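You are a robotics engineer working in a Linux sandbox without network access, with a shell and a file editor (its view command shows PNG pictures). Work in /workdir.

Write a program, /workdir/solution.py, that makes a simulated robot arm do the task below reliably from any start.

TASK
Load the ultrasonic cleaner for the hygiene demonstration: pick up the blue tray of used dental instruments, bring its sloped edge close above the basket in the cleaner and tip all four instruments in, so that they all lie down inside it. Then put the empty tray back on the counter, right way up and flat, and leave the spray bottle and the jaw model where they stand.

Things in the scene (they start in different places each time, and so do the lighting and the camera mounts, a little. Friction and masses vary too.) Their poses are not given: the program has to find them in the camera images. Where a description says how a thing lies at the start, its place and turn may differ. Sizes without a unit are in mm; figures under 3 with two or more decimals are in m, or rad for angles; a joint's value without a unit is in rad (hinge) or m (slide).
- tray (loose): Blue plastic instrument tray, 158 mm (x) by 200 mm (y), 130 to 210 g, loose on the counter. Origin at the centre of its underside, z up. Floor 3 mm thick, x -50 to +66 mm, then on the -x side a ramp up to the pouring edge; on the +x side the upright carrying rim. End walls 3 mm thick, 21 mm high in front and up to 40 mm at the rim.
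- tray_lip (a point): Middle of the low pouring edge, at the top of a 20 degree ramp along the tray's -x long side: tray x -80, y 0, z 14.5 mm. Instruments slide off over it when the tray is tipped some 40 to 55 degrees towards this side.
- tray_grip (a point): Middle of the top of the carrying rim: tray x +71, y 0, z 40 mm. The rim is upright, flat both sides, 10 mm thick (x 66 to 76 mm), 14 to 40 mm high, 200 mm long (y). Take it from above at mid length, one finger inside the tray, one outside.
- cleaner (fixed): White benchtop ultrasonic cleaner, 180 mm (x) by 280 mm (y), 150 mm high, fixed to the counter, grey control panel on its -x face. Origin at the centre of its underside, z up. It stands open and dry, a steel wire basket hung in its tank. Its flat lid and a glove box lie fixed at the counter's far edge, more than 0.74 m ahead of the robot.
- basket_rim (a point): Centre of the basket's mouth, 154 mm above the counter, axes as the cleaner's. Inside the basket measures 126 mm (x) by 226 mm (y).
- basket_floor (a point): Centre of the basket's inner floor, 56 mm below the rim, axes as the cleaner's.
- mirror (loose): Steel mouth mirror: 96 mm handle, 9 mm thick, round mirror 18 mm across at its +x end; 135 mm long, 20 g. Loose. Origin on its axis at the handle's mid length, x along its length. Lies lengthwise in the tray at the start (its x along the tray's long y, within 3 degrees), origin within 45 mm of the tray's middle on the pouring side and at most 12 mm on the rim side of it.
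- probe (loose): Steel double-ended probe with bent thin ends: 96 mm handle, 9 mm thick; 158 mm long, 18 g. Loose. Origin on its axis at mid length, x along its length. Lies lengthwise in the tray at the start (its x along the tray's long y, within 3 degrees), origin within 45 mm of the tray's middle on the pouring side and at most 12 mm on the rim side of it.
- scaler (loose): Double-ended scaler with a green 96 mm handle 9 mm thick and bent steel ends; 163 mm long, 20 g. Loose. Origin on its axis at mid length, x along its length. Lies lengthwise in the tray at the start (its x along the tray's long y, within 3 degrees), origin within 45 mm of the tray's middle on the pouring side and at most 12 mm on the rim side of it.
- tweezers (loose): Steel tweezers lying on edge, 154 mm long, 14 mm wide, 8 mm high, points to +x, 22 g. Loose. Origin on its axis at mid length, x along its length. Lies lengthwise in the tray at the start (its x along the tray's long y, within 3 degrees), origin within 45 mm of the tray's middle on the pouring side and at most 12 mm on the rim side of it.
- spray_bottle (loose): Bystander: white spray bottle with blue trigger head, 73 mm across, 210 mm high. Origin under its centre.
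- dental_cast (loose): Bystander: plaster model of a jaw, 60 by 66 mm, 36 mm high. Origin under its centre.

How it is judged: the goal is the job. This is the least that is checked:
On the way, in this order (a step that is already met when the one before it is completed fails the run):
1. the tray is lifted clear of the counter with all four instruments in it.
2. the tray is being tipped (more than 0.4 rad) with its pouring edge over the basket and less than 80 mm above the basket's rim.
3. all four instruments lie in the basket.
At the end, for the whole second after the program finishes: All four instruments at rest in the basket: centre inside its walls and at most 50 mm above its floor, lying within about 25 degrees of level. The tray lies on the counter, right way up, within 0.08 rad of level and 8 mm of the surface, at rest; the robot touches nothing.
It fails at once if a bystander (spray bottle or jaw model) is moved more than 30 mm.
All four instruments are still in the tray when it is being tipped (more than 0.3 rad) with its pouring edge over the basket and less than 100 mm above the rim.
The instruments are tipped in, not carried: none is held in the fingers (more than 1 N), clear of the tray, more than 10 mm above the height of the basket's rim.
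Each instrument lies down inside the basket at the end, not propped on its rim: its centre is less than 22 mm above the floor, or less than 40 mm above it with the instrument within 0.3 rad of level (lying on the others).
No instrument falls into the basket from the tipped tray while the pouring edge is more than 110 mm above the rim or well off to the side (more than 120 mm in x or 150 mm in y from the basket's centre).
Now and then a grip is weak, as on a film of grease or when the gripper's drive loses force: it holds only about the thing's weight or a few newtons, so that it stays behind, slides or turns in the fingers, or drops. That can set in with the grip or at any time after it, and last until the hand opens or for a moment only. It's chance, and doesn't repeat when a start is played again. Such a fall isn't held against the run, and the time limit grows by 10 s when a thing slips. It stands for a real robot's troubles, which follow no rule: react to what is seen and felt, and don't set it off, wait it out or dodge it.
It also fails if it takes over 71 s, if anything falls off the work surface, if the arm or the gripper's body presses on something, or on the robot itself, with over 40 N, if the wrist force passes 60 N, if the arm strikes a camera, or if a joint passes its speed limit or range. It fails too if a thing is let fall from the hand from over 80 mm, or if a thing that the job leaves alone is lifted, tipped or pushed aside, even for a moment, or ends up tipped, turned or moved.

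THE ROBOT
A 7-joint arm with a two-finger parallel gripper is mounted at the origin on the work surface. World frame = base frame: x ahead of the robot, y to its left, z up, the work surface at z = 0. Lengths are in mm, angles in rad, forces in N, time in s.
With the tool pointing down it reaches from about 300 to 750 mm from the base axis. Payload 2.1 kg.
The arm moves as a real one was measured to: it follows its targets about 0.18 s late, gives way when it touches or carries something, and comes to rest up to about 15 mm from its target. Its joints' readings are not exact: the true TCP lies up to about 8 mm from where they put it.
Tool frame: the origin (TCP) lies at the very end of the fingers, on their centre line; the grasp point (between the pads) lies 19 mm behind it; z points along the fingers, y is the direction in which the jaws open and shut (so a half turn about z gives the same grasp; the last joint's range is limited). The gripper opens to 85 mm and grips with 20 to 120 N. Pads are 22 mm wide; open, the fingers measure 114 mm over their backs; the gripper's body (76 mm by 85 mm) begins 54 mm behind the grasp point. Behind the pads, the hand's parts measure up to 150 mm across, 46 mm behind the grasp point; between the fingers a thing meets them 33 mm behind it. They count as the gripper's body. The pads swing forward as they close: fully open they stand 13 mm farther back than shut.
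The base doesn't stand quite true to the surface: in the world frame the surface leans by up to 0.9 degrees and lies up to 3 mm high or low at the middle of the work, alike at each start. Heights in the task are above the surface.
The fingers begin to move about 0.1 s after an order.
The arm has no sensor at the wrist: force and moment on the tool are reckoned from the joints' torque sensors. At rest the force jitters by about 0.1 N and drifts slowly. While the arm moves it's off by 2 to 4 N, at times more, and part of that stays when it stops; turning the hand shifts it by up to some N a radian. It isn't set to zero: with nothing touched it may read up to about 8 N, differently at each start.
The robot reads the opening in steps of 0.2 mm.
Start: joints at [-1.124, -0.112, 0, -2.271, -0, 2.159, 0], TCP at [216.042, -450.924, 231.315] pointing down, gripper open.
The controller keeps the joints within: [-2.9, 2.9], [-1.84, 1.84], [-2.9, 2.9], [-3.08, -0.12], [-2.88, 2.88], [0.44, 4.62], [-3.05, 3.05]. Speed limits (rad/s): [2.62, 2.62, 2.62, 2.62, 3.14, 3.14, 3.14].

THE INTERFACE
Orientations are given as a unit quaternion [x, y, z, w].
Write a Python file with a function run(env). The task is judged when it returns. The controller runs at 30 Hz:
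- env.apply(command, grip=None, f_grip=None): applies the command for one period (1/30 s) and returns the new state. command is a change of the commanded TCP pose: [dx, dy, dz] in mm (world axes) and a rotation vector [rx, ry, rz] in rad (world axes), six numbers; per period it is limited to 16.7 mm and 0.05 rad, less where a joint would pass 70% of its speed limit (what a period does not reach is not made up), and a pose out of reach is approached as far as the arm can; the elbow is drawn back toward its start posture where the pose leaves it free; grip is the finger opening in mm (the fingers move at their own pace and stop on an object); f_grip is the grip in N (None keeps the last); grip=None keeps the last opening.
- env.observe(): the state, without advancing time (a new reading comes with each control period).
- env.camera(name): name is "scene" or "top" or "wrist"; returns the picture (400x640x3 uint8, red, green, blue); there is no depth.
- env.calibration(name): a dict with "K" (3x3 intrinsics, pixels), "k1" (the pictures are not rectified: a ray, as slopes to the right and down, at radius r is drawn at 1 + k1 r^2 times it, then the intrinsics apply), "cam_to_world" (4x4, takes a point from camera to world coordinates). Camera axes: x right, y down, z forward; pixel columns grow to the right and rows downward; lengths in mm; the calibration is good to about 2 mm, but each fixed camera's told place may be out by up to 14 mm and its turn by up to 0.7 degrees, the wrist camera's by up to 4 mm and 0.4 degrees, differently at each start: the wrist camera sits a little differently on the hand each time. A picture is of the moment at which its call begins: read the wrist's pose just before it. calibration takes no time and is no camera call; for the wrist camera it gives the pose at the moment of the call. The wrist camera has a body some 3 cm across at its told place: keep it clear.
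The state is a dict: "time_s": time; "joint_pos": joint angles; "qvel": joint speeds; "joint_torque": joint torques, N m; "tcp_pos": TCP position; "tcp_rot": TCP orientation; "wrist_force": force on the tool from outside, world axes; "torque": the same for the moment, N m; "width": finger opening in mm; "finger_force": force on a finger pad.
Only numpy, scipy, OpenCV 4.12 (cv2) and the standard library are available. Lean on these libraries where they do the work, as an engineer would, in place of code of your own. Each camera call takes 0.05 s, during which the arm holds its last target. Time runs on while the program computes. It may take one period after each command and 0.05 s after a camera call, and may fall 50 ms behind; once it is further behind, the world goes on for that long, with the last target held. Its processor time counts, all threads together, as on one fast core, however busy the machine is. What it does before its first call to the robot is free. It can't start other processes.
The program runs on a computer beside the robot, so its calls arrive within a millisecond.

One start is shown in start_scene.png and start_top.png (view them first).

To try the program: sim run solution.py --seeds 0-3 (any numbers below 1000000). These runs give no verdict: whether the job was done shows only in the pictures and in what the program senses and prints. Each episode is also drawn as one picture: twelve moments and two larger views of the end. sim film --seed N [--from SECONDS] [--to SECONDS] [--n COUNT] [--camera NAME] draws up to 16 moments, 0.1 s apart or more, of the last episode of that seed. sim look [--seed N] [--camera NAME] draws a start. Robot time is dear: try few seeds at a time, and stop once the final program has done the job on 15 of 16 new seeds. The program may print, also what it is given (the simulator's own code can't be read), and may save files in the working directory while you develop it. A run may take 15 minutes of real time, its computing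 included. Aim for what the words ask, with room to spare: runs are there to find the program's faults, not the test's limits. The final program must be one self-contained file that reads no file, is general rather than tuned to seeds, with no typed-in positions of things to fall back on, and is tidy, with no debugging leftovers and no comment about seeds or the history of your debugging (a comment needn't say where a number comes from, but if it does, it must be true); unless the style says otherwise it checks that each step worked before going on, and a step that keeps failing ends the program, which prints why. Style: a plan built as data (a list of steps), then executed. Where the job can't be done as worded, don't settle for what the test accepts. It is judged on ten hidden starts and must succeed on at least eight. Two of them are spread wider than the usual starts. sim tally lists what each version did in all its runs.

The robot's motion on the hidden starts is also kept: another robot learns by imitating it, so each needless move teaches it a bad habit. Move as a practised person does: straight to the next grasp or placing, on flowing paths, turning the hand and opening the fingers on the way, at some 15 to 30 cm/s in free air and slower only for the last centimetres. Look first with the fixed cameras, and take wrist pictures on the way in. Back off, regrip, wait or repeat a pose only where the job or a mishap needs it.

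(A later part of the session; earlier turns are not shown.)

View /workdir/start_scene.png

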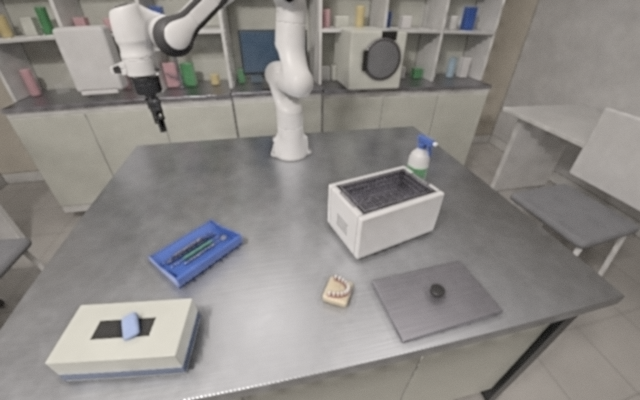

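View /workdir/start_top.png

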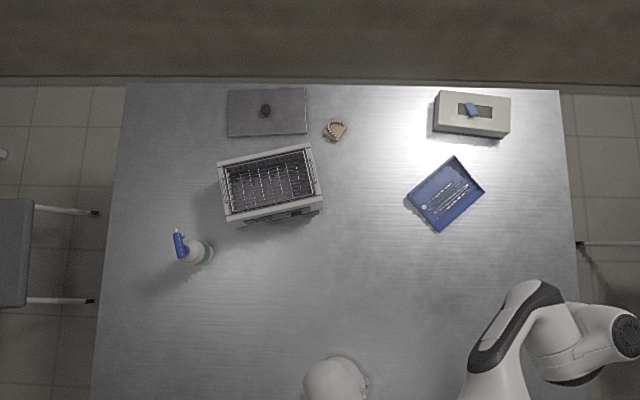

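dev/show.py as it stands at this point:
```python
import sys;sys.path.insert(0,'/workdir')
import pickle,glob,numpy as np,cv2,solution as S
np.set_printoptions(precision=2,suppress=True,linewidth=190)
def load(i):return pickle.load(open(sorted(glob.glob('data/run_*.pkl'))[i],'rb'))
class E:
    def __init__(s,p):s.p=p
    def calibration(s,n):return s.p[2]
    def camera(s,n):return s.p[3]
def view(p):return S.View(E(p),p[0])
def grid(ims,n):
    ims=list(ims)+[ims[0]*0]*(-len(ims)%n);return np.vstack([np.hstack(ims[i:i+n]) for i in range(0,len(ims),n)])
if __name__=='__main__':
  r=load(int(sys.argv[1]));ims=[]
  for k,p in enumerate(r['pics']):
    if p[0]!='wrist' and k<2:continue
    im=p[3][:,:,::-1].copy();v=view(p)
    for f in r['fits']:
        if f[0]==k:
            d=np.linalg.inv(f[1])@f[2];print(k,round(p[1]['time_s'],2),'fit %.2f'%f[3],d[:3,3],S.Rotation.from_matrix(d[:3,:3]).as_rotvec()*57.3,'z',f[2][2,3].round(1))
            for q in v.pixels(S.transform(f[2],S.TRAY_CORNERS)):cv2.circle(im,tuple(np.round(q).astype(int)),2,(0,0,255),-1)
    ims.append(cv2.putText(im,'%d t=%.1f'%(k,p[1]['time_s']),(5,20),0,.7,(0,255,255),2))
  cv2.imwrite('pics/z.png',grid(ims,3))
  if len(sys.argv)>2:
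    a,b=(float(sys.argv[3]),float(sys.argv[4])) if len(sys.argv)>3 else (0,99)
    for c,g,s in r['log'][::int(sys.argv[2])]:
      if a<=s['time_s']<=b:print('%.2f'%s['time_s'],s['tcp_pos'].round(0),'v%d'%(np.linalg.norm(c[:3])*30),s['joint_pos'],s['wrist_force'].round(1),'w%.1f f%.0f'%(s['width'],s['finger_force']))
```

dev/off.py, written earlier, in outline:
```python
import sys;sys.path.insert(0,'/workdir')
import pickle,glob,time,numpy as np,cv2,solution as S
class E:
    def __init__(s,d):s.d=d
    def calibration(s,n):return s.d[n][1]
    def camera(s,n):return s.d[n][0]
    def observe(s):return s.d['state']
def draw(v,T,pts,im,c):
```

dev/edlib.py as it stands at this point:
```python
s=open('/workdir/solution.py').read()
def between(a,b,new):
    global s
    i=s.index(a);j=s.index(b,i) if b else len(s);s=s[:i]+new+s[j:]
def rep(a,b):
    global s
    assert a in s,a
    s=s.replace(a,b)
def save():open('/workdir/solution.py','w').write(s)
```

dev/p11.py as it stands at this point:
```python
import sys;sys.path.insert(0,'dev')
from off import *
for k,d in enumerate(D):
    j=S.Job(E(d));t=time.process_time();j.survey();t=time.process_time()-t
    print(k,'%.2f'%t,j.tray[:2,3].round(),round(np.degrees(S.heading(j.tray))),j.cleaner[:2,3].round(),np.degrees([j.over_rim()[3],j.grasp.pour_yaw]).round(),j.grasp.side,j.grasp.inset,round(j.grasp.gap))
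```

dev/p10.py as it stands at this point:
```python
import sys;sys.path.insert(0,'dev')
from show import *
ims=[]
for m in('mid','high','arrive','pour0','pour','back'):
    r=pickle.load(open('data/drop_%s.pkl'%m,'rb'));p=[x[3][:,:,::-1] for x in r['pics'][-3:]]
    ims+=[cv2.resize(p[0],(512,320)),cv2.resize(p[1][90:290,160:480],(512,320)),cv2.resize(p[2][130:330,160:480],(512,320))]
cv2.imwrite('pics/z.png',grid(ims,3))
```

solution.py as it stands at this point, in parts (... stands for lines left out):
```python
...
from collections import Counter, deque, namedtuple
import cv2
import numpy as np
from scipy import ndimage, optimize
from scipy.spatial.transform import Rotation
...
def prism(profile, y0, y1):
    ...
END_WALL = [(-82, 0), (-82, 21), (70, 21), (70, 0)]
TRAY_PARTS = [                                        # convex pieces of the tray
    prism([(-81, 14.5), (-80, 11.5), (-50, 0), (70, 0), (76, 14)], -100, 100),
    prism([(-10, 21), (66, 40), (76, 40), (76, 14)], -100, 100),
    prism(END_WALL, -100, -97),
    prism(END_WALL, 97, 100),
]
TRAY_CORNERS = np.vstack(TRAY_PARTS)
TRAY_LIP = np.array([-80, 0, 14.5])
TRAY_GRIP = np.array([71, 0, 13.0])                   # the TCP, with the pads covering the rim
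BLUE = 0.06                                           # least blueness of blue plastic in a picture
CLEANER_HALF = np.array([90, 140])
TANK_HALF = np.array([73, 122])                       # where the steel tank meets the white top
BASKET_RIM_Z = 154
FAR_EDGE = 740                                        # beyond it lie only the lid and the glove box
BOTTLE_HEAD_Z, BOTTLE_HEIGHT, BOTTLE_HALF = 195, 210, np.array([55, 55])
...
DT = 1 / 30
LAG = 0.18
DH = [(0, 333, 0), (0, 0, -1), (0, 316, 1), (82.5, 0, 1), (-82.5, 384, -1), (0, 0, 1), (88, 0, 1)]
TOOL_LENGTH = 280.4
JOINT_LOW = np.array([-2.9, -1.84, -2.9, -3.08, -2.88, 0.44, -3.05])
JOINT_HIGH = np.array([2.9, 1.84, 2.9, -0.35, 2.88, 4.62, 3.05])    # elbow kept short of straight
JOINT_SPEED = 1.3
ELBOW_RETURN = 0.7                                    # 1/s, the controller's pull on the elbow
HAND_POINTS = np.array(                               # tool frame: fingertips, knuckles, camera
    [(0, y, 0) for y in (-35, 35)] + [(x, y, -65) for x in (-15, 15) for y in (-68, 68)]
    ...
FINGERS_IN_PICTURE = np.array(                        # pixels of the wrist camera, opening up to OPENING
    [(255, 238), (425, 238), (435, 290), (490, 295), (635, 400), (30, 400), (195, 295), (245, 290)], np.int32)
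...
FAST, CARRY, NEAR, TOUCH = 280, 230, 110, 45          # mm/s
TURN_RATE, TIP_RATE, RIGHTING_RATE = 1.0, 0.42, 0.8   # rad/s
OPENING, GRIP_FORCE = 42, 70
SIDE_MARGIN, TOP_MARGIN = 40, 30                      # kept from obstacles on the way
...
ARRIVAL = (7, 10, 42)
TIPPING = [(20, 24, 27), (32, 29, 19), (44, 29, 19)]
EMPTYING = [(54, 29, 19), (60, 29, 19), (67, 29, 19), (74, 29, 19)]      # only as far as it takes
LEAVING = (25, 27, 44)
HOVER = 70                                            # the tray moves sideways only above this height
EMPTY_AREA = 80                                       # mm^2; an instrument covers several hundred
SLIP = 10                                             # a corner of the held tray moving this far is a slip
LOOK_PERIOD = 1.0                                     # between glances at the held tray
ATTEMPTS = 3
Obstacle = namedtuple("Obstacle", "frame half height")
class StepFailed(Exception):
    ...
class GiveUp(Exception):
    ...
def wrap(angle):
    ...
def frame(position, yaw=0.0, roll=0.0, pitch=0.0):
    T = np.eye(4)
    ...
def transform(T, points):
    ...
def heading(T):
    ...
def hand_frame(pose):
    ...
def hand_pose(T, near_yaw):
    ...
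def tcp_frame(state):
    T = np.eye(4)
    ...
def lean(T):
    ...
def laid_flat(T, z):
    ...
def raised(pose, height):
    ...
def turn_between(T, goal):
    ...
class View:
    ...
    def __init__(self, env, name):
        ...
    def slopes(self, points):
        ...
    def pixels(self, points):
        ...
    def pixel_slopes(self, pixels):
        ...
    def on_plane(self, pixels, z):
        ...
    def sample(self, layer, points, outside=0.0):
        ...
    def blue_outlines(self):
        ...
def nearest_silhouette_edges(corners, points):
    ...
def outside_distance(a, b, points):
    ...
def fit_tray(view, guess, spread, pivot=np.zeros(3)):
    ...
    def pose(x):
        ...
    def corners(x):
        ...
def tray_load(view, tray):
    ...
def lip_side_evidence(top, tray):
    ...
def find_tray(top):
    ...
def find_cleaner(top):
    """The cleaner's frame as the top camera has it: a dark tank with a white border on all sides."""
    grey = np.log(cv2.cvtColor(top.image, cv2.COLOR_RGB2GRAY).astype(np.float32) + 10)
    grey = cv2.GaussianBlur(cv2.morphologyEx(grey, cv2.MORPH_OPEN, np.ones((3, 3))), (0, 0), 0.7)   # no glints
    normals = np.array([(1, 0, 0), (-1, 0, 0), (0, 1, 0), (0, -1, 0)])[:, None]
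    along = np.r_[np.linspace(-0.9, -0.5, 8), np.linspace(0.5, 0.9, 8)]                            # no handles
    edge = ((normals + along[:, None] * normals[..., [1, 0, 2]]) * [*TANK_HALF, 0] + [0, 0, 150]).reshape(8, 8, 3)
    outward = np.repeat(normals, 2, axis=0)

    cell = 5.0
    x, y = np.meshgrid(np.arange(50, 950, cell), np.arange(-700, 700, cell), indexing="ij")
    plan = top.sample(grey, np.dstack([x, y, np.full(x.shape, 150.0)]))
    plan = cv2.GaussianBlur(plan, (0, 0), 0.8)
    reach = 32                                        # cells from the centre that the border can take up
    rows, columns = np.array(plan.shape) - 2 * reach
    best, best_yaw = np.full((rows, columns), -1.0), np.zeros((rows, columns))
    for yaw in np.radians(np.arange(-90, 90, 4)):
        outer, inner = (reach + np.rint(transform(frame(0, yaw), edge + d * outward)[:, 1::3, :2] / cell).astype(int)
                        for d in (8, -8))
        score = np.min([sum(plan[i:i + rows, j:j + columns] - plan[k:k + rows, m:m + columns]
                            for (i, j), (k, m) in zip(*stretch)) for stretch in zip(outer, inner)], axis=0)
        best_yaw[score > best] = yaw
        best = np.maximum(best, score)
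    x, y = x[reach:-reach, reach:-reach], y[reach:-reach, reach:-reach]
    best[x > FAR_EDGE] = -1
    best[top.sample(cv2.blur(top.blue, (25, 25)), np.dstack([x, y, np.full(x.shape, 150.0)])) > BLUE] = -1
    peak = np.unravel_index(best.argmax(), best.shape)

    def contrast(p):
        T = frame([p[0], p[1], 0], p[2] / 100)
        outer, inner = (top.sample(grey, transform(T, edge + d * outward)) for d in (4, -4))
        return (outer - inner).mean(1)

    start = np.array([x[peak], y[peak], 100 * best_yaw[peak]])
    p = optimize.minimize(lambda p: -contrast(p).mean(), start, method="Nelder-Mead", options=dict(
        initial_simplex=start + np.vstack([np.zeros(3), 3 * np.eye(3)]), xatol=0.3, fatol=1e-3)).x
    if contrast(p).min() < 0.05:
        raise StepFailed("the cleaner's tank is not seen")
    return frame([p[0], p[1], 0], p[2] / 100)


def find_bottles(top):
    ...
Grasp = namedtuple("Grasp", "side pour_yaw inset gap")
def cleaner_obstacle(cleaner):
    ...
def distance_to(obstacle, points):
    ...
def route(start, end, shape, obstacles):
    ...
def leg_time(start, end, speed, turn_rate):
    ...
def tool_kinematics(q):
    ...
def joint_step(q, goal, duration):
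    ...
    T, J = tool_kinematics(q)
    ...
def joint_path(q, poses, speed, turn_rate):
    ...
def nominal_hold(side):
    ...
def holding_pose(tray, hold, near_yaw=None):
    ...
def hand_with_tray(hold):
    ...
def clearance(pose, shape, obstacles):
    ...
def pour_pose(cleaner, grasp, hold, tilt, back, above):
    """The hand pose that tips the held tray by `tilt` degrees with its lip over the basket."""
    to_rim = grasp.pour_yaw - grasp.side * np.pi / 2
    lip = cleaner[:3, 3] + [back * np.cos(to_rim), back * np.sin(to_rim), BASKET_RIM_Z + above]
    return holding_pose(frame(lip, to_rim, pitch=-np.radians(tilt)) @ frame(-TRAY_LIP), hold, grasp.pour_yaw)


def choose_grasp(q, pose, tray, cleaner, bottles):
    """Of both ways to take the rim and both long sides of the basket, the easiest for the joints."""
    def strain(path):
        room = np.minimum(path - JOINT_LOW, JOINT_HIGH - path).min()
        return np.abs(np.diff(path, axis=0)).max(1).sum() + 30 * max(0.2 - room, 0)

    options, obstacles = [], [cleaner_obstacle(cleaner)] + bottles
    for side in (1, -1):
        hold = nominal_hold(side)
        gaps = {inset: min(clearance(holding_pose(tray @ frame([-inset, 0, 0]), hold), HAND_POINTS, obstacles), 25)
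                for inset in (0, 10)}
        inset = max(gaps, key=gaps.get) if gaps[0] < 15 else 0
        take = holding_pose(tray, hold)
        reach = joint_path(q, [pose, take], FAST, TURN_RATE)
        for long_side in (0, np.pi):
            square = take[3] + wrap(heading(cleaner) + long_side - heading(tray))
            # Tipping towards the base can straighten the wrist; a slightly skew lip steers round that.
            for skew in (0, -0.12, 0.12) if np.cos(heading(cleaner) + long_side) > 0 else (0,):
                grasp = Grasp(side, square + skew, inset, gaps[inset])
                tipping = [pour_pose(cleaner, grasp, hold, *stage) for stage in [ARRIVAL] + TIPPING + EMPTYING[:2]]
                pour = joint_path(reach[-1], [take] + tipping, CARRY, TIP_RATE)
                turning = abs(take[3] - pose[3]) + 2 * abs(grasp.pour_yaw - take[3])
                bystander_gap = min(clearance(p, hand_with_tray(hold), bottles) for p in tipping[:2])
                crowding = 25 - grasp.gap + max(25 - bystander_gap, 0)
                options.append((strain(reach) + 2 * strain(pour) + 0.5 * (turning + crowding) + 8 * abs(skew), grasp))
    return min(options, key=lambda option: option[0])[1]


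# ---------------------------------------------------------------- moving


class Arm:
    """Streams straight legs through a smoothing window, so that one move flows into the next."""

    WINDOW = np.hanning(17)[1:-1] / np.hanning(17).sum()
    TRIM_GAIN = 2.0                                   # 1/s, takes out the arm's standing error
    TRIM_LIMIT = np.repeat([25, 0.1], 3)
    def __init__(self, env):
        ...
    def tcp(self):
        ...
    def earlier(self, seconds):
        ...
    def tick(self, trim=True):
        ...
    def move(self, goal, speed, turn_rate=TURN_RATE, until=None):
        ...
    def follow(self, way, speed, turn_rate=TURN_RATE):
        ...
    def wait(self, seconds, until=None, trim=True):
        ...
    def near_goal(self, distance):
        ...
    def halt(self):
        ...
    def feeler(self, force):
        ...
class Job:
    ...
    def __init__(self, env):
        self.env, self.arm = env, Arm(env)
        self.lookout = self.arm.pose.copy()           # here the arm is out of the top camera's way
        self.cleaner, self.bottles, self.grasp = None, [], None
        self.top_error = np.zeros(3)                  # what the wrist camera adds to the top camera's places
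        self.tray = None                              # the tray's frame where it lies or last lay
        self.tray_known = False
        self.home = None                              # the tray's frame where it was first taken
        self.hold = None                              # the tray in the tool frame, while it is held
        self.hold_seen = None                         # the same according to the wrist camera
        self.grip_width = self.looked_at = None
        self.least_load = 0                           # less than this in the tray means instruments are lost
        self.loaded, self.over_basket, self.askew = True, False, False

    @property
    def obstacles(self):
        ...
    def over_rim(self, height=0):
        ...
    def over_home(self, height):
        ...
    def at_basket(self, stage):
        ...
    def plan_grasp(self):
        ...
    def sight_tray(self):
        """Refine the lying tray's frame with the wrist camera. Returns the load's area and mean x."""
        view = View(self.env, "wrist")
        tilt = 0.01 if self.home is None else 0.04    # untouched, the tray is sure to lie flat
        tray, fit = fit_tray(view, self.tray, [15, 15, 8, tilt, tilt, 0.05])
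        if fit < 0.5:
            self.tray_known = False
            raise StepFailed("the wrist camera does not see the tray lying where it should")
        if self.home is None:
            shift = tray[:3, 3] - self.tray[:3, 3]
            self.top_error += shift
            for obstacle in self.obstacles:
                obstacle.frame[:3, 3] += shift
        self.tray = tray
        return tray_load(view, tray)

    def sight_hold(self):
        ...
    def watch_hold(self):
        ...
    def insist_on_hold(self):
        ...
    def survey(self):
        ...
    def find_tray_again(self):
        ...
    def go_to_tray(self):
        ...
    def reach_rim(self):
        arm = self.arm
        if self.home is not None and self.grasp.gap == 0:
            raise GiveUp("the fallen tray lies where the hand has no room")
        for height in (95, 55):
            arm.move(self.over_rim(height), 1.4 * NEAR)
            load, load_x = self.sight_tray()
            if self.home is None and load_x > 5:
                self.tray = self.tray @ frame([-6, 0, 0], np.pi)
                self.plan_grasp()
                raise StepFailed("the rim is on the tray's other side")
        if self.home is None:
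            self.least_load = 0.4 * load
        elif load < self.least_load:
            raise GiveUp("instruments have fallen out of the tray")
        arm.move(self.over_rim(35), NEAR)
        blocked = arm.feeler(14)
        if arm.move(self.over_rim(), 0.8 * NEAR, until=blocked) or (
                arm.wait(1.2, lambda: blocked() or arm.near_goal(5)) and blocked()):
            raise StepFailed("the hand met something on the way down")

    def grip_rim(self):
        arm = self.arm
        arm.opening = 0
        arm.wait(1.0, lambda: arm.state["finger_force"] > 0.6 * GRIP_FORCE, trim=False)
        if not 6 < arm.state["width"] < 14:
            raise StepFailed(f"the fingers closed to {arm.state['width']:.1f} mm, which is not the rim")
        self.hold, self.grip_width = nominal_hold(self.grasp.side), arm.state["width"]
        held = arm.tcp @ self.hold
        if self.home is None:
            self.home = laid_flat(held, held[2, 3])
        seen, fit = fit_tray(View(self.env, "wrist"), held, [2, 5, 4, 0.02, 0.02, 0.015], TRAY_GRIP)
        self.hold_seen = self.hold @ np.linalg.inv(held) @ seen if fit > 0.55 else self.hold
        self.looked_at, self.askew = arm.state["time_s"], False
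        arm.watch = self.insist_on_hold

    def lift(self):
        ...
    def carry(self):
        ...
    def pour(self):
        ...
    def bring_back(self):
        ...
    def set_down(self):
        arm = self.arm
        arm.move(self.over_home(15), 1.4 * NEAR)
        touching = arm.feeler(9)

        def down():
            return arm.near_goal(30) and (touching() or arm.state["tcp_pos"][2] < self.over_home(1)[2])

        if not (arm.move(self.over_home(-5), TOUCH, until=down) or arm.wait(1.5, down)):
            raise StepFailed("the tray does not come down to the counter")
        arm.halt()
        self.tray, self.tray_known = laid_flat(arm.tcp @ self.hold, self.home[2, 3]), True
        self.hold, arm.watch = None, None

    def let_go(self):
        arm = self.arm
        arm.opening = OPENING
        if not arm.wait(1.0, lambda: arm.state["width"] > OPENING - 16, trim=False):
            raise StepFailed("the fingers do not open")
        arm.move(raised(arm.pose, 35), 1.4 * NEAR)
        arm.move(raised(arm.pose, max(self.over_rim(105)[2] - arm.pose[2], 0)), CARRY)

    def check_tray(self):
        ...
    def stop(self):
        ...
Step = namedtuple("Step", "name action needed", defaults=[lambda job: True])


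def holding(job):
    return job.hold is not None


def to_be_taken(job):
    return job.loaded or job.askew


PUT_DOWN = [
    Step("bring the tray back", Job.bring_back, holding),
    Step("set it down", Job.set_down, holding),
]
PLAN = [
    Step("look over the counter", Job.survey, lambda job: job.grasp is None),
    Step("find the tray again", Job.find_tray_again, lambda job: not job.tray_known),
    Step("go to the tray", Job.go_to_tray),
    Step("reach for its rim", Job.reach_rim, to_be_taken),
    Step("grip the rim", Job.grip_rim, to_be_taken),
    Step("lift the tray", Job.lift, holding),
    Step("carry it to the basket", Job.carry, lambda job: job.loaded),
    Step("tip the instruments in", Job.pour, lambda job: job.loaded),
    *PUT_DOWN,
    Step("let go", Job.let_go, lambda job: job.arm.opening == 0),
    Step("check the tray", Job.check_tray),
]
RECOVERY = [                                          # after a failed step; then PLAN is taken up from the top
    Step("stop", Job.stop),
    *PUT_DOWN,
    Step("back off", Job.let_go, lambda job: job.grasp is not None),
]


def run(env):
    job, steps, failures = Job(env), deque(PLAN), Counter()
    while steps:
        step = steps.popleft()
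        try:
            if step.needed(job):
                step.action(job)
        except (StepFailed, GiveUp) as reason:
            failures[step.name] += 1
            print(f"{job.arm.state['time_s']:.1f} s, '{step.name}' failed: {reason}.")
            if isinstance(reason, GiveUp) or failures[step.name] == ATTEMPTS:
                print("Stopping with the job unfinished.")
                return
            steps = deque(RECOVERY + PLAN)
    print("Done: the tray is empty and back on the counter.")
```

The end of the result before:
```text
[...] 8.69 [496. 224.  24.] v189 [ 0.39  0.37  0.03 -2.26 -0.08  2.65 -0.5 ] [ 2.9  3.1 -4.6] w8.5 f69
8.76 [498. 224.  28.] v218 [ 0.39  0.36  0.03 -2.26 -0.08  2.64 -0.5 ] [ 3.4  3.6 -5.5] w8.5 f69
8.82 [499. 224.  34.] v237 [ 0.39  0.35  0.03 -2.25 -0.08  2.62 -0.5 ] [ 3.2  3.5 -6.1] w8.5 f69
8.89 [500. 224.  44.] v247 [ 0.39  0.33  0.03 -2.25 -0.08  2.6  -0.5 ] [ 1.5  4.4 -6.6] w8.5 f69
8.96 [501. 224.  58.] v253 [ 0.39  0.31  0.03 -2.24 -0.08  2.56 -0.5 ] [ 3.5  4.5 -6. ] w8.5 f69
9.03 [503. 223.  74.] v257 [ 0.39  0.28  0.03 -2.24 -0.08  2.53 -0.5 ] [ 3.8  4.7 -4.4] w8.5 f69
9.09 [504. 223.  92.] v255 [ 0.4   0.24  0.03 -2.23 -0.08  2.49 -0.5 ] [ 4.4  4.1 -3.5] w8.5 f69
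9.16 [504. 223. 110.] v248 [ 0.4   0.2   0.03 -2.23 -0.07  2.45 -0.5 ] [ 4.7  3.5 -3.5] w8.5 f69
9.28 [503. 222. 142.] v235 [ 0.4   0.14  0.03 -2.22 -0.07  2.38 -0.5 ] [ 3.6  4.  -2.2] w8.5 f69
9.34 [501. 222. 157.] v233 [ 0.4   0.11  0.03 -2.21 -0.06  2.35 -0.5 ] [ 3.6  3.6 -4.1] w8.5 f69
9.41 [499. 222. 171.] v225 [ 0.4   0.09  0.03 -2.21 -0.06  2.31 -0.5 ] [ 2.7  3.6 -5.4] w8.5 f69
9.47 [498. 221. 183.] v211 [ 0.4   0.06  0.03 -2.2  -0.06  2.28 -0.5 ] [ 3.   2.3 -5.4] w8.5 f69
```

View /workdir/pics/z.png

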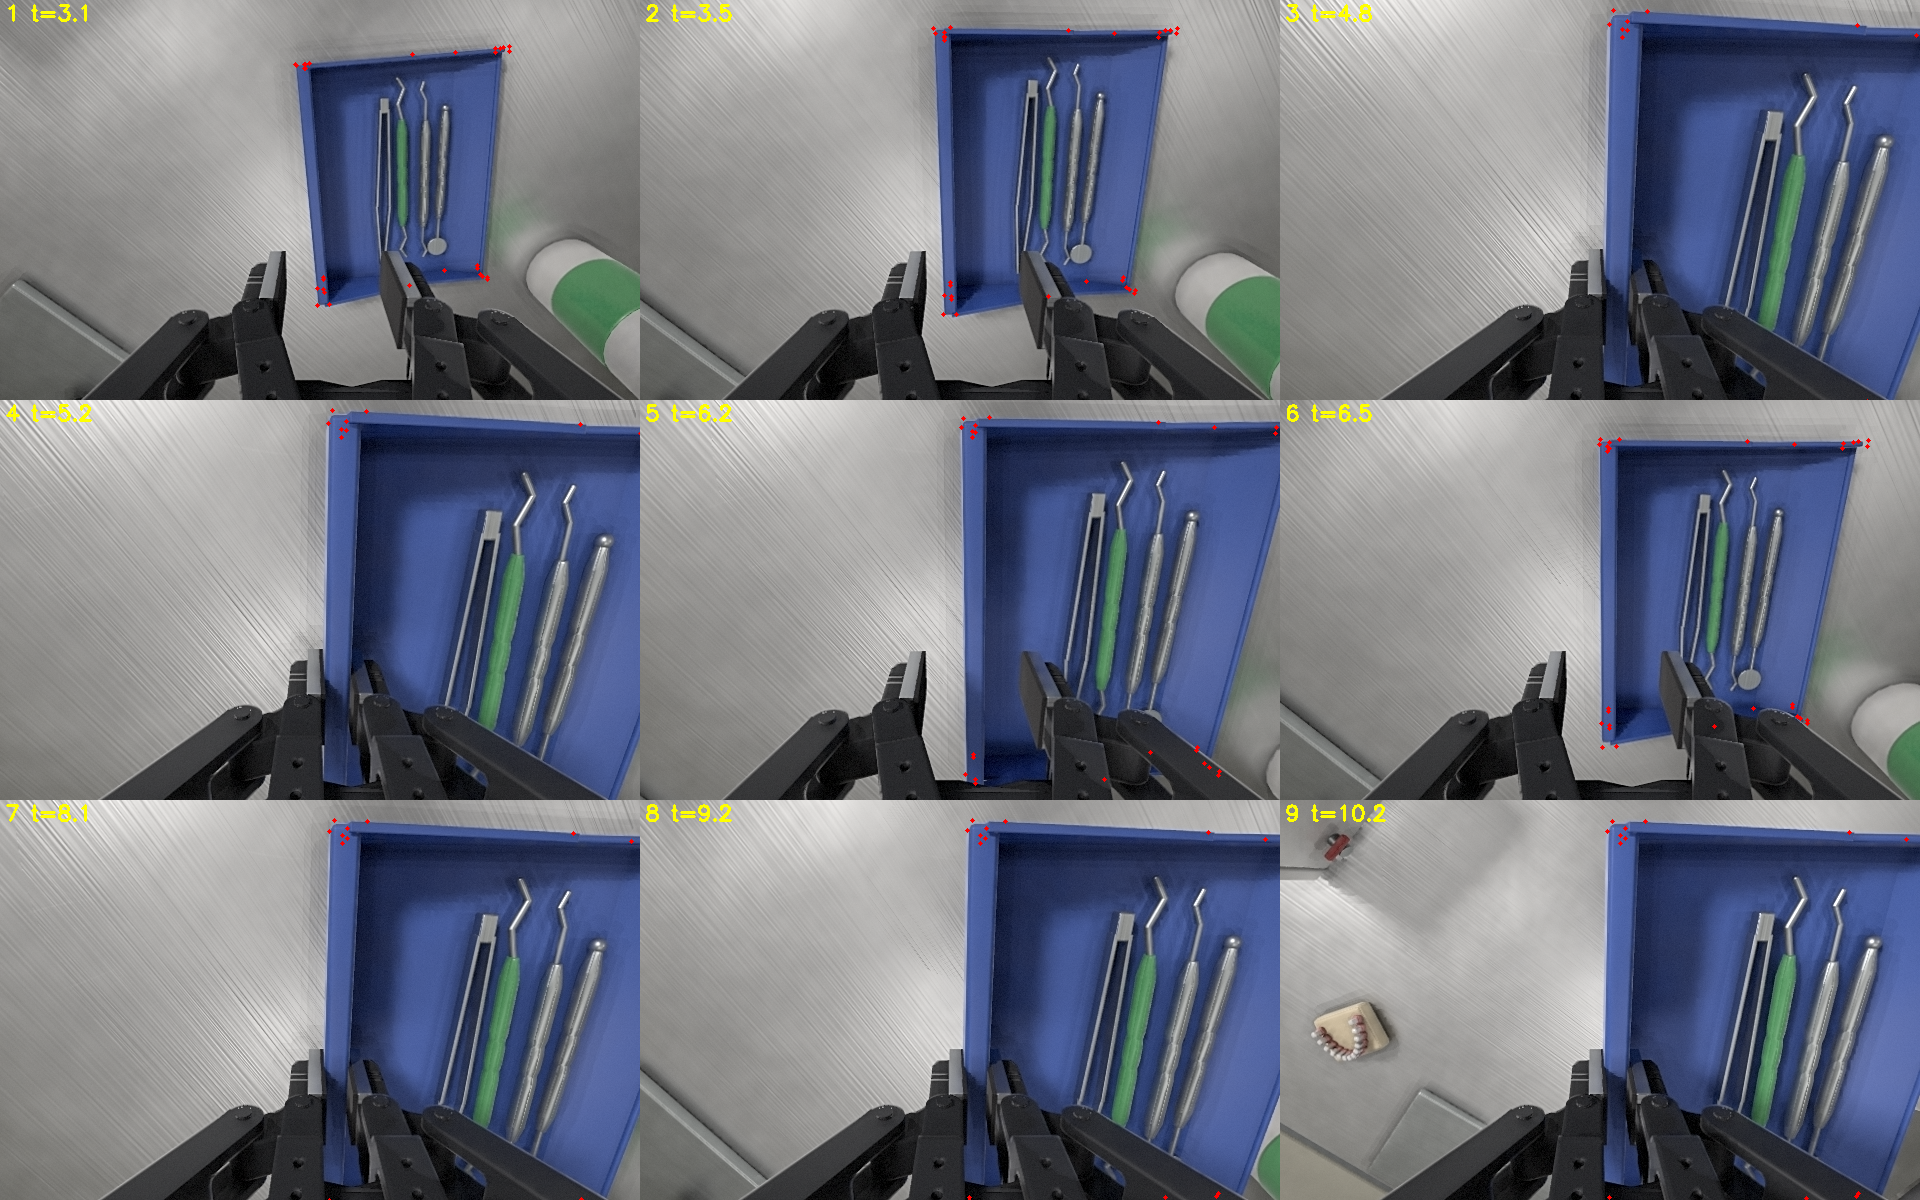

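```bash
cd /workdir; cat > dev/p12.py <<'E'
import sys;sys.path.insert(0,'dev')
from show import *
for i in range(-13,0):
    r=load(i);L=[s for _,_,s in r['log']];tl=np.array([np.arccos(-S.tcp_frame(s)[2,2]) for s in L]);L=[s for s,t in zip(L,tl) if t>.2]
    sv=np.array([np.linalg.svd(S.tool_kinematics(s['joint_pos'])[1],compute_uv=False)[-1] for s in L]);k=sv.argmin()
    print(i,r['job']['cleaner'][:2,3].round(),'tilt',round(np.degrees(tl.max())),'sv',sv.min().round(3),L[k]['joint_pos'],'qv',np.abs([s['qvel'] for s in L]).max().round(2))
E
python3 dev/p12.py
cat > dev/p13.py <<'E'
import sys;sys.path.insert(0,'dev')
from off import *
from scipy import optimize
normals = np.array([(1, 0, 0), (-1, 0, 0), (0, 1, 0), (0, -1, 0)])[:, None]
along = np.r_[np.linspace(-0.9, -0.5, 8), np.linspace(0.5, 0.9, 8)]
edge = ((normals + along[:, None] * normals[..., [1, 0, 2]]) * [*S.TANK_HALF, 0] + [0, 0, 150]).reshape(8, 8, 3)
outward = np.repeat(normals, 2, axis=0)
ims=[]
for k,d in enumerate(D):
    top=S.View(E(d),'top');sc=S.View(E(d),'scene');T=max(S.find_tray(top),key=lambda t:S.lip_side_evidence(top,t));C=S.find_cleaner(top)
    Ts,f=S.fit_tray(sc,T,[20,20,2,.005,.005,.02])
    g=np.log(cv2.cvtColor(sc.image,cv2.COLOR_RGB2GRAY).astype(np.float32)+10)
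    def con(p):
        F=C@S.frame([p[0],p[1],0]);return (sc.sample(g,S.transform(F,edge+5*outward))-sc.sample(g,S.transform(F,edge-5*outward))).mean(1)
    b=max(((con(p).mean(),p) for p in[(x,y) for x in range(-48,49,4) for y in range(-40,41,4)]))[1]
    p=optimize.minimize(lambda p:-con(p).mean(),b,method='Nelder-Mead',options=dict(initial_simplex=np.array(b)+np.array([[0,0],[2,0],[0,2.]]))).x
    Cs=C@S.frame([p[0],p[1],0]);print(k,'d',(C-T)[1,3].round(),'tray',(Ts-T)[:2,3].round(),round(f,2),'cl',(Cs-C)[:2,3].round(),'diff',(Cs-C-Ts+T)[:2,3].round(),con(p).min().round(2))
    x,y=np.meshgrid(np.arange(-120,120,.8),np.arange(-170,170,.8),indexing='ij')
    im=sc.sample(sc.image[:,:,::-1].copy(),S.transform(Cs,np.dstack([x,y,x*0+150])));cv2.rectangle(im,(60,59),(365,241),(0,0,255));ims.append(im)
cv2.imwrite('pics/z.png',np.vstack([np.hstack(ims[i:i+4]) for i in range(0,20,4)]))
E
python3 dev/p13.py
```

View /workdir/pics/z.png

```text
-13 [557. 191.] tilt 60 sv 0.094 [ 0.07  0.7   0.18 -1.12  0.43  0.9  -0.95] qv 1.18
-12 [ 508. -217.] tilt 51 sv 0.149 [-0.43 -0.01  0.08 -2.25  1.35  2.7  -0.15] qv 1.94
-11 [ 506. -172.] tilt 51 sv 0.152 [-0.26  0.36 -0.04 -1.6  -0.13  1.08  1.4 ] qv 1.18
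-10 [ 486. -213.] tilt 51 sv 0.161 [-0.33  0.31  0.01 -1.68 -0.31  1.16  1.2 ] qv 1.06
-9 [524. 199.] tilt 51 sv 0.136 [ 0.37  0.02 -0.08 -2.22 -1.38  2.76  0.14] qv 2.09
-8 [578. 188.] tilt 51 sv 0.113 [ 0.12  0.58  0.14 -1.28  0.32  1.05 -1.1 ] qv 1.27
-7 [ 536. -173.] tilt 51 sv 0.143 [-0.26  0.42  0.04 -1.53 -0.32  1.1   1.21] qv 1.13
-6 [556. 224.] tilt 51 sv 0.127 [ 0.19  0.56  0.12 -1.43 -0.2   2.15 -0.96] qv 1.94
-5 [ 511. -187.] tilt 49 sv 0.016 [-0.45  0.05  0.23 -2.32  0.86  3.27  0.76] qv 2.21
-4 [540. 201.] tilt 52 sv 0.151 [ 0.09  0.36  0.13 -1.59  0.36  1.19  1.94] qv 1.1
-3 [520. 212.] tilt 51 sv 0.15 [ 0.26  0.39  0.02 -1.57  0.42  1.17 -1.06] qv 1.05
-2 [ 503. -234.] tilt 51 sv 0.14 [-0.36  0.43 -0.03 -1.5  -0.18  1.05  1.34] qv 1.22
-1 [ 511. -187.] tilt 52 sv 0.016 [-0.44  0.04  0.27 -2.19  1.81  3.28 -0.11] qv 2.23
0 d 411.0 tray [-17.  -1.] 0.55 cl [-30.   0.] diff [-14.   1.] 0.16
1 d -352.0 tray [ 24. -23.] 0.9 cl [ 34. -20.] diff [10.  3.] 0.24
2 d -459.0 tray [14.  2.] 0.74 cl [11. 12.] diff [-2. 10.] 0.22
3 d 302.0 tray [0. 8.] 0.48 cl [-9. -1.] diff [ -9. -10.] 0.28
4 d 492.0 tray [  0. -12.] 0.88 cl [-11.   0.] diff [-11.  13.] 0.23
5 d -364.0 tray [ 6. -6.] 0.71 cl [ 5. -6.] diff [-1.  1.] 0.26
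6 d 304.0 tray [10.  5.] 0.82 cl [ 6. -7.] diff [ -4. -12.] 0.11
7 d -490.0 tray [25.  4.] 0.38 cl [-6.  9.] diff [-31.   5.] 0.27
8 d 379.0 tray [27. 15.] 0.48 cl [ 30. -18.] diff [  3. -33.] -0.12
9 d -300.0 tray [-16.  -4.] 0.44 cl [-14.  -2.] diff [2. 2.] 0.25
10 d 282.0 tray [ 9. -8.] 0.92 cl [ 11. -22.] diff [  2. -14.] 0.08
11 d 348.0 tray [12.  2.] 0.6 cl [7. 6.] diff [-5.  4.] 0.11
12 d -499.0 tray [ 40. -31.] 0.43 cl [23. -4.] diff [-16.  27.] 0.05
13 d -304.0 tray [  5. -21.] 0.57 cl [-9. -4.] diff [-14.  16.] 0.21
14 d -328.0 tray [ 25. -20.] 0.31 cl [ 6. -8.] diff [-19.  12.] 0.1
15 d 479.0 tray [17. -4.] 0.27 cl [  9. -12.] diff [-8. -8.] 0.21
16 d -353.0 tray [29. 15.] 0.85 cl [37. 23.] diff [8. 8.] 0.07
17 d 396.0 tray [33. -5.] 0.69 cl [ 25. -12.] diff [-8. -6.] 0.13
18 d -479.0 tray [21. -3.] 0.83 cl [19. -2.] diff [-2.  1.] 0.05
19 d -508.0 tray [ -7. -17.] 0.4 cl [-15. -13.] diff [-8.  4.] 0.22
```

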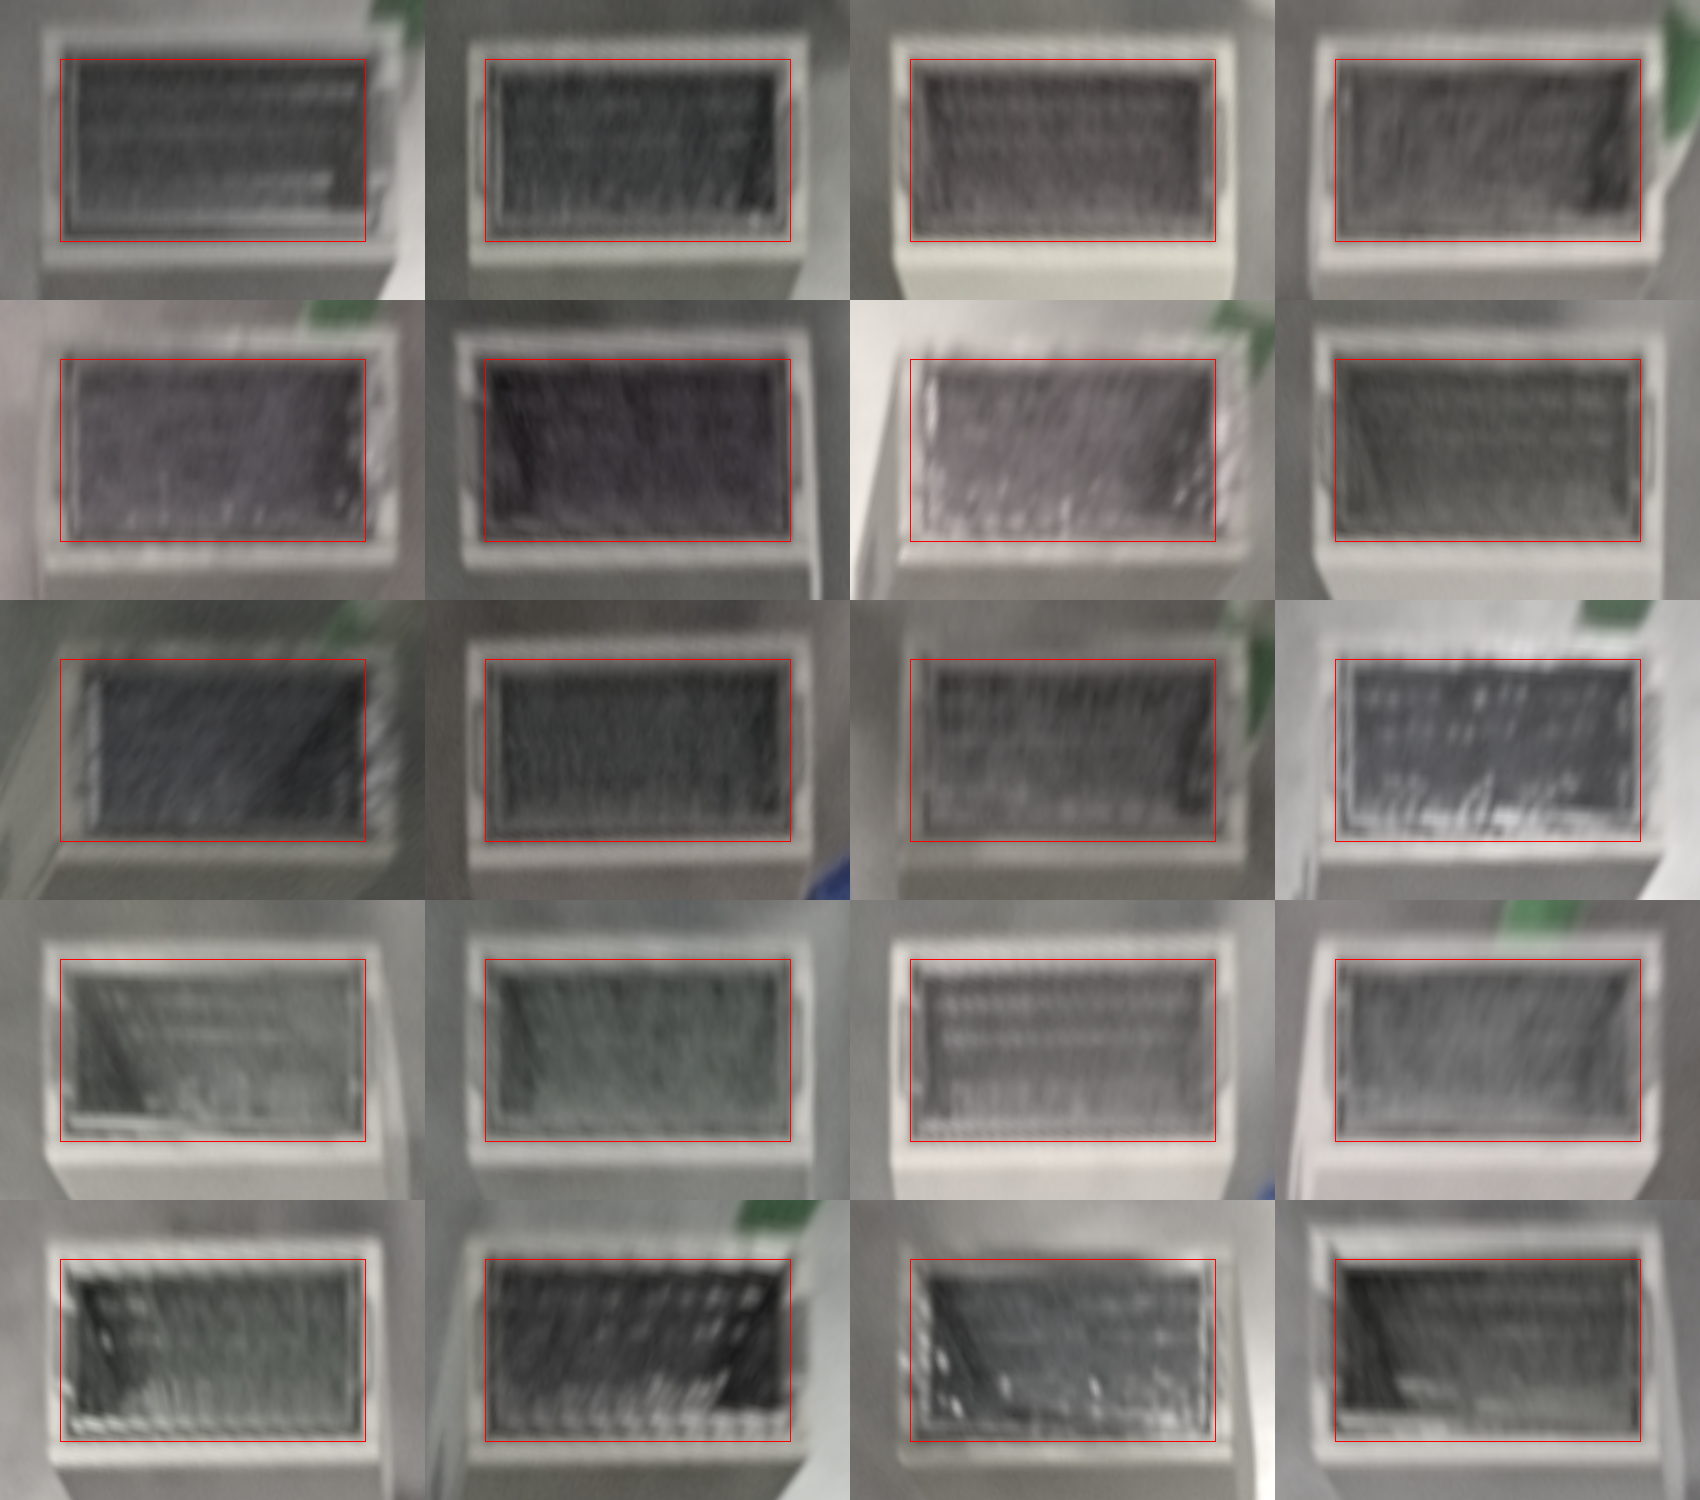

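```bash
cd /workdir/dev; cat > ed7.py <<'E'
from edlib import *
between('def choose_grasp','    options, obstacles','''def strain(path):
    """How awkward a joint path is: its length, and how near it comes to a joint's stop or a singular posture."""
    room = np.minimum(path - JOINT_LOW, JOINT_HIGH - path).min()
    agility = np.linalg.svd([tool_kinematics(q)[1] for q in path[::-2]], compute_uv=False).min()
    return np.abs(np.diff(path, axis=0)).max(1).sum() + 30 * max(0.2 - room, 0) + 100 * max(0.07 - agility, 0)


def choose_grasp(q, pose, tray, cleaner, bottles):
    """Of both ways to take the rim and both long sides of the basket, the easiest for the arm."""
''')
rep('''        reach = joint_path(q, [pose, take], FAST, TURN_RATE)
''','''        reach = joint_path(q, [pose, take], FAST, TURN_RATE)
        reach_cost = strain(reach) + 0.5 * abs(take[3] - pose[3]) + 0.5 * (25 - gaps[inset])
''')
between('                turning = abs','    return min(options','''                bottle_gap = min(clearance(p, hand_with_tray(hold), bottles) for p in tipping[:2])
                pour_cost = 2 * strain(pour) + abs(grasp.pour_yaw - take[3]) + 0.5 * max(25 - bottle_gap, 0)
                options.append((reach_cost + pour_cost + 10 * abs(skew), grasp))
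''')
rep('(0, -0.12, 0.12)','(0, -0.15, 0.15)')
rep('np.repeat([25, 0.1], 3)','np.repeat([40, 0.4], 3)')
# regrip in place, flat tray
rep('''        self.tray = tray
        return tray_load''','''        self.tray = tray if lean(tray) > 0.04 else laid_flat(tray, tray[2, 3])
        return tray_load''')
rep('''        self.hold, arm.watch = None, None

    def let_go(self):
        arm = self.arm
        arm.opening = OPENING
        if not arm.wait(1.0, lambda: arm.state["width"] > OPENING - 16, trim=False):
            raise StepFailed("the fingers do not open")
''','''        self.at_rim = np.allclose(self.hold, nominal_hold(self.grasp.side))      # it has not slid in the fingers
        self.hold, arm.watch = None, None

    def let_go(self):
        arm = self.arm
        arm.opening = OPENING
        if not arm.wait(1.0, lambda: arm.state["width"] > OPENING - 16, trim=False):
            raise StepFailed("the fingers do not open")

    def withdraw(self):
        arm = self.arm
        self.at_rim = False
''')
rep('''        arm.opening = 0
''','''        arm.opening, self.at_rim = 0, False
''')
rep('''self.askew = True, False, False
''','''self.askew = True, False, False
        self.at_rim = False                           # the fingers stand round the rim, ready to grip
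''')
rep('''            raise StepFailed("the hand met something on the way down")
''','''            raise StepFailed("the hand met something on the way down")
        self.at_rim = True
''')
between('def to_be_taken','def run(env)','''def to_be_taken(job):
    return job.loaded or job.askew


PUT_DOWN = [
    Step("bring the tray back", Job.bring_back, holding),
    Step("set it down", Job.set_down, holding),
    Step("let go", Job.let_go, lambda job: job.arm.opening == 0),
]
PLAN = [
    Step("look over the counter", Job.survey, lambda job: job.grasp is None),
    Step("find the tray again", Job.find_tray_again, lambda job: not job.tray_known),
    Step("go to the tray", Job.go_to_tray, lambda job: not job.at_rim),
    Step("reach for its rim", Job.reach_rim, lambda job: to_be_taken(job) and not job.at_rim),
    Step("grip the rim", Job.grip_rim, to_be_taken),
    Step("lift the tray", Job.lift, holding),
    Step("carry it to the basket", Job.carry, lambda job: job.loaded),
    Step("tip the instruments in", Job.pour, lambda job: job.loaded),
    *PUT_DOWN,
    Step("withdraw", Job.withdraw, lambda job: job.at_rim),
    Step("check the tray", Job.check_tray),
]
RECOVERY = [                                          # after a failed step; then PLAN is taken up from the top
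    Step("stop", Job.stop),
    *PUT_DOWN,
    Step("back off", Job.withdraw, lambda job: job.grasp is not None and not job.at_rim),
]


''')
rep('Step("withdraw", Job.withdraw, lambda job: job.at_rim)','Step("withdraw", Job.withdraw)')
rep('''        arm.move(raised(arm.pose, 35), 1.4 * NEAR)
        arm.move(raised(arm.pose, max(self.over_rim(105)[2] - arm.pose[2], 0)), CARRY)
''','''        arm.move(raised(arm.pose, 35), 1.4 * NEAR)
        arm.move(raised(arm.pose, max(self.over_rim(105)[2] - arm.pose[2], 0)), CARRY)
''')
rep('''    Step("withdraw", Job.withdraw),''','''    Step("withdraw", Job.withdraw, lambda job: job.arm.pose[2] < job.over_rim(HOVER)[2]),''')
save()
E
python3 ed7.py; cd ..; python3 dev/p11.py; cat > dev/stress.py <<'E'
import sys;sys.path.insert(0,'dev')
from off import *
rng=np.random.default_rng(0);a=S.Arm(E(D[0]));res=[]
while len(res)<300:
    sg=rng.choice([-1,1]);C=S.frame([rng.uniform(440,600),sg*rng.uniform(120,300),0],rng.uniform(-.45,.45))
    T=S.frame([rng.uniform(400,660),-sg*rng.uniform(50,360),0],rng.uniform(-3.14,3.14))
    if S.distance_to(S.cleaner_obstacle(C),S.transform(T,S.TRAY_CORNERS)).min()<35 or np.hypot(*T[:2,3])>700:continue
    g=S.choose_grasp(a.joints,a.pose,T,C,[]);H=S.nominal_hold(g.side);take=S.holding_pose(T,H)
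    r=S.joint_path(a.joints,[a.pose,S.raised(take,150),take,take],S.FAST,1)
    tp=[S.pour_pose(C,g,H,*s) for s in [S.ARRIVAL]+S.TIPPING+S.EMPTYING[:1]]
    p=S.joint_path(r[-1],[take,S.raised(take,180)]+tp,S.CARRY,S.TIP_RATE)
    f=lambda p:(np.minimum(p-S.JOINT_LOW,S.JOINT_HIGH-p).min(),np.linalg.svd([S.tool_kinematics(q)[1] for q in p],compute_uv=False).min())
    res.append([*f(r),*f(p),np.degrees(abs(g.pour_yaw-take[3])),np.degrees(abs(take[3]-a.pose[3])),abs(np.sin(g.pour_yaw-np.pi/2-S.heading(C))),g.gap,*C[:2,3],np.degrees(S.heading(C)),*T[:2,3],np.degrees(S.heading(T))])
res=np.array(res);print(np.percentile(res[:,:8],[0,2,10,50,90,100],axis=0));print(res[(res[:,1]<.05)|(res[:,3]<.05)|(res[:,0]<.1)|(res[:,2]<.1)])
E
python3 dev/stress.py
```

```text
0 0.16 [ 566. -211.] 38 [556. 199.] [-52.  76.] -1 0 25
1 0.15 [514. 160.] 38 [ 488. -192.] [-52. -77.] -1 0 25
2 0.16 [561. 238.] -110 [ 482. -221.] [-20. -88.] 1 0 25
3 0.14 [557. -97.] -28 [533. 204.] [62. 78.] 1 0 25
4 0.14 [ 504. -278.] 52 [558. 215.] [-38.  77.] -1 0 25
5 0.15 [510. 151.] 49 [ 472. -213.] [-41. -97.] -1 0 25
6 0.16 [ 633. -103.] -153 [534. 202.] [-63. -93.] 1 0 25
7 0.15 [418. 316.] -99 [ 498. -173.] [ -9. -98.] 1 0 25
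8 0.16 [ 598. -137.] -156 [527. 242.] [-66. -82.] 1 0 25
9 0.14 [486. 137.] -34 [ 548. -162.] [ 56. -82.] 1 0 25
10 0.17 [460. -67.] 69 [495. 215.] [-21.  77.] -1 10 13
11 0.19 [ 547. -153.] 120 [567. 194.] [30. 79.] -1 0 25
12 0.17 [431. 280.] -36 [ 500. -220.] [  54. -100.] 1 0 25
13 0.19 [527. 147.] 139 [ 489. -157.] [49. 83.] -1 0 25
14 0.18 [475. 140.] 116 [ 528. -188.] [ 26. -79.] -1 0 25
15 0.18 [ 480. -237.] -37 [551. 243.] [53. 77.] 1 0 25
16 0.20 [499.  94.] 74 [ 518. -258.] [-16. -94.] -1 0 25
17 0.21 [ 508. -195.] -130 [546. 202.] [-40. -94.] 1 0 25
18 0.22 [450. 288.] -123 [ 559. -190.] [ -33. -102.] 1 0 25
19 0.15 [447. 338.] 13 [ 510. -169.] [-77. -94.] -1 0 25
[[  0.1    0.06   0.14   0.04   0.55   0.23   0.     0.  ]
 [  0.19   0.1    0.29   0.06   2.13   1.65   0.    24.98]
 [  0.27   0.13   0.37   0.08  10.78  10.42   0.    25.  ]
 [  0.53   0.16   0.54   0.13  52.85  64.51   0.    25.  ]
 [  0.8    0.19   0.85   0.16 128.87 144.78   0.    25.  ]
 [  0.81   0.21   1.01   0.18 179.49 224.98   0.15  25.  ]]
[[   0.38    0.13    0.8     0.04   30.42    3.21    0.     25.    574.61 -132.     -8.03  511.88  349.48   22.39]
 [   0.67    0.17    0.4     0.04    2.79    7.09    0.     25.    448.87  177.65   21.3   555.65  -80.44   18.51]]
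```

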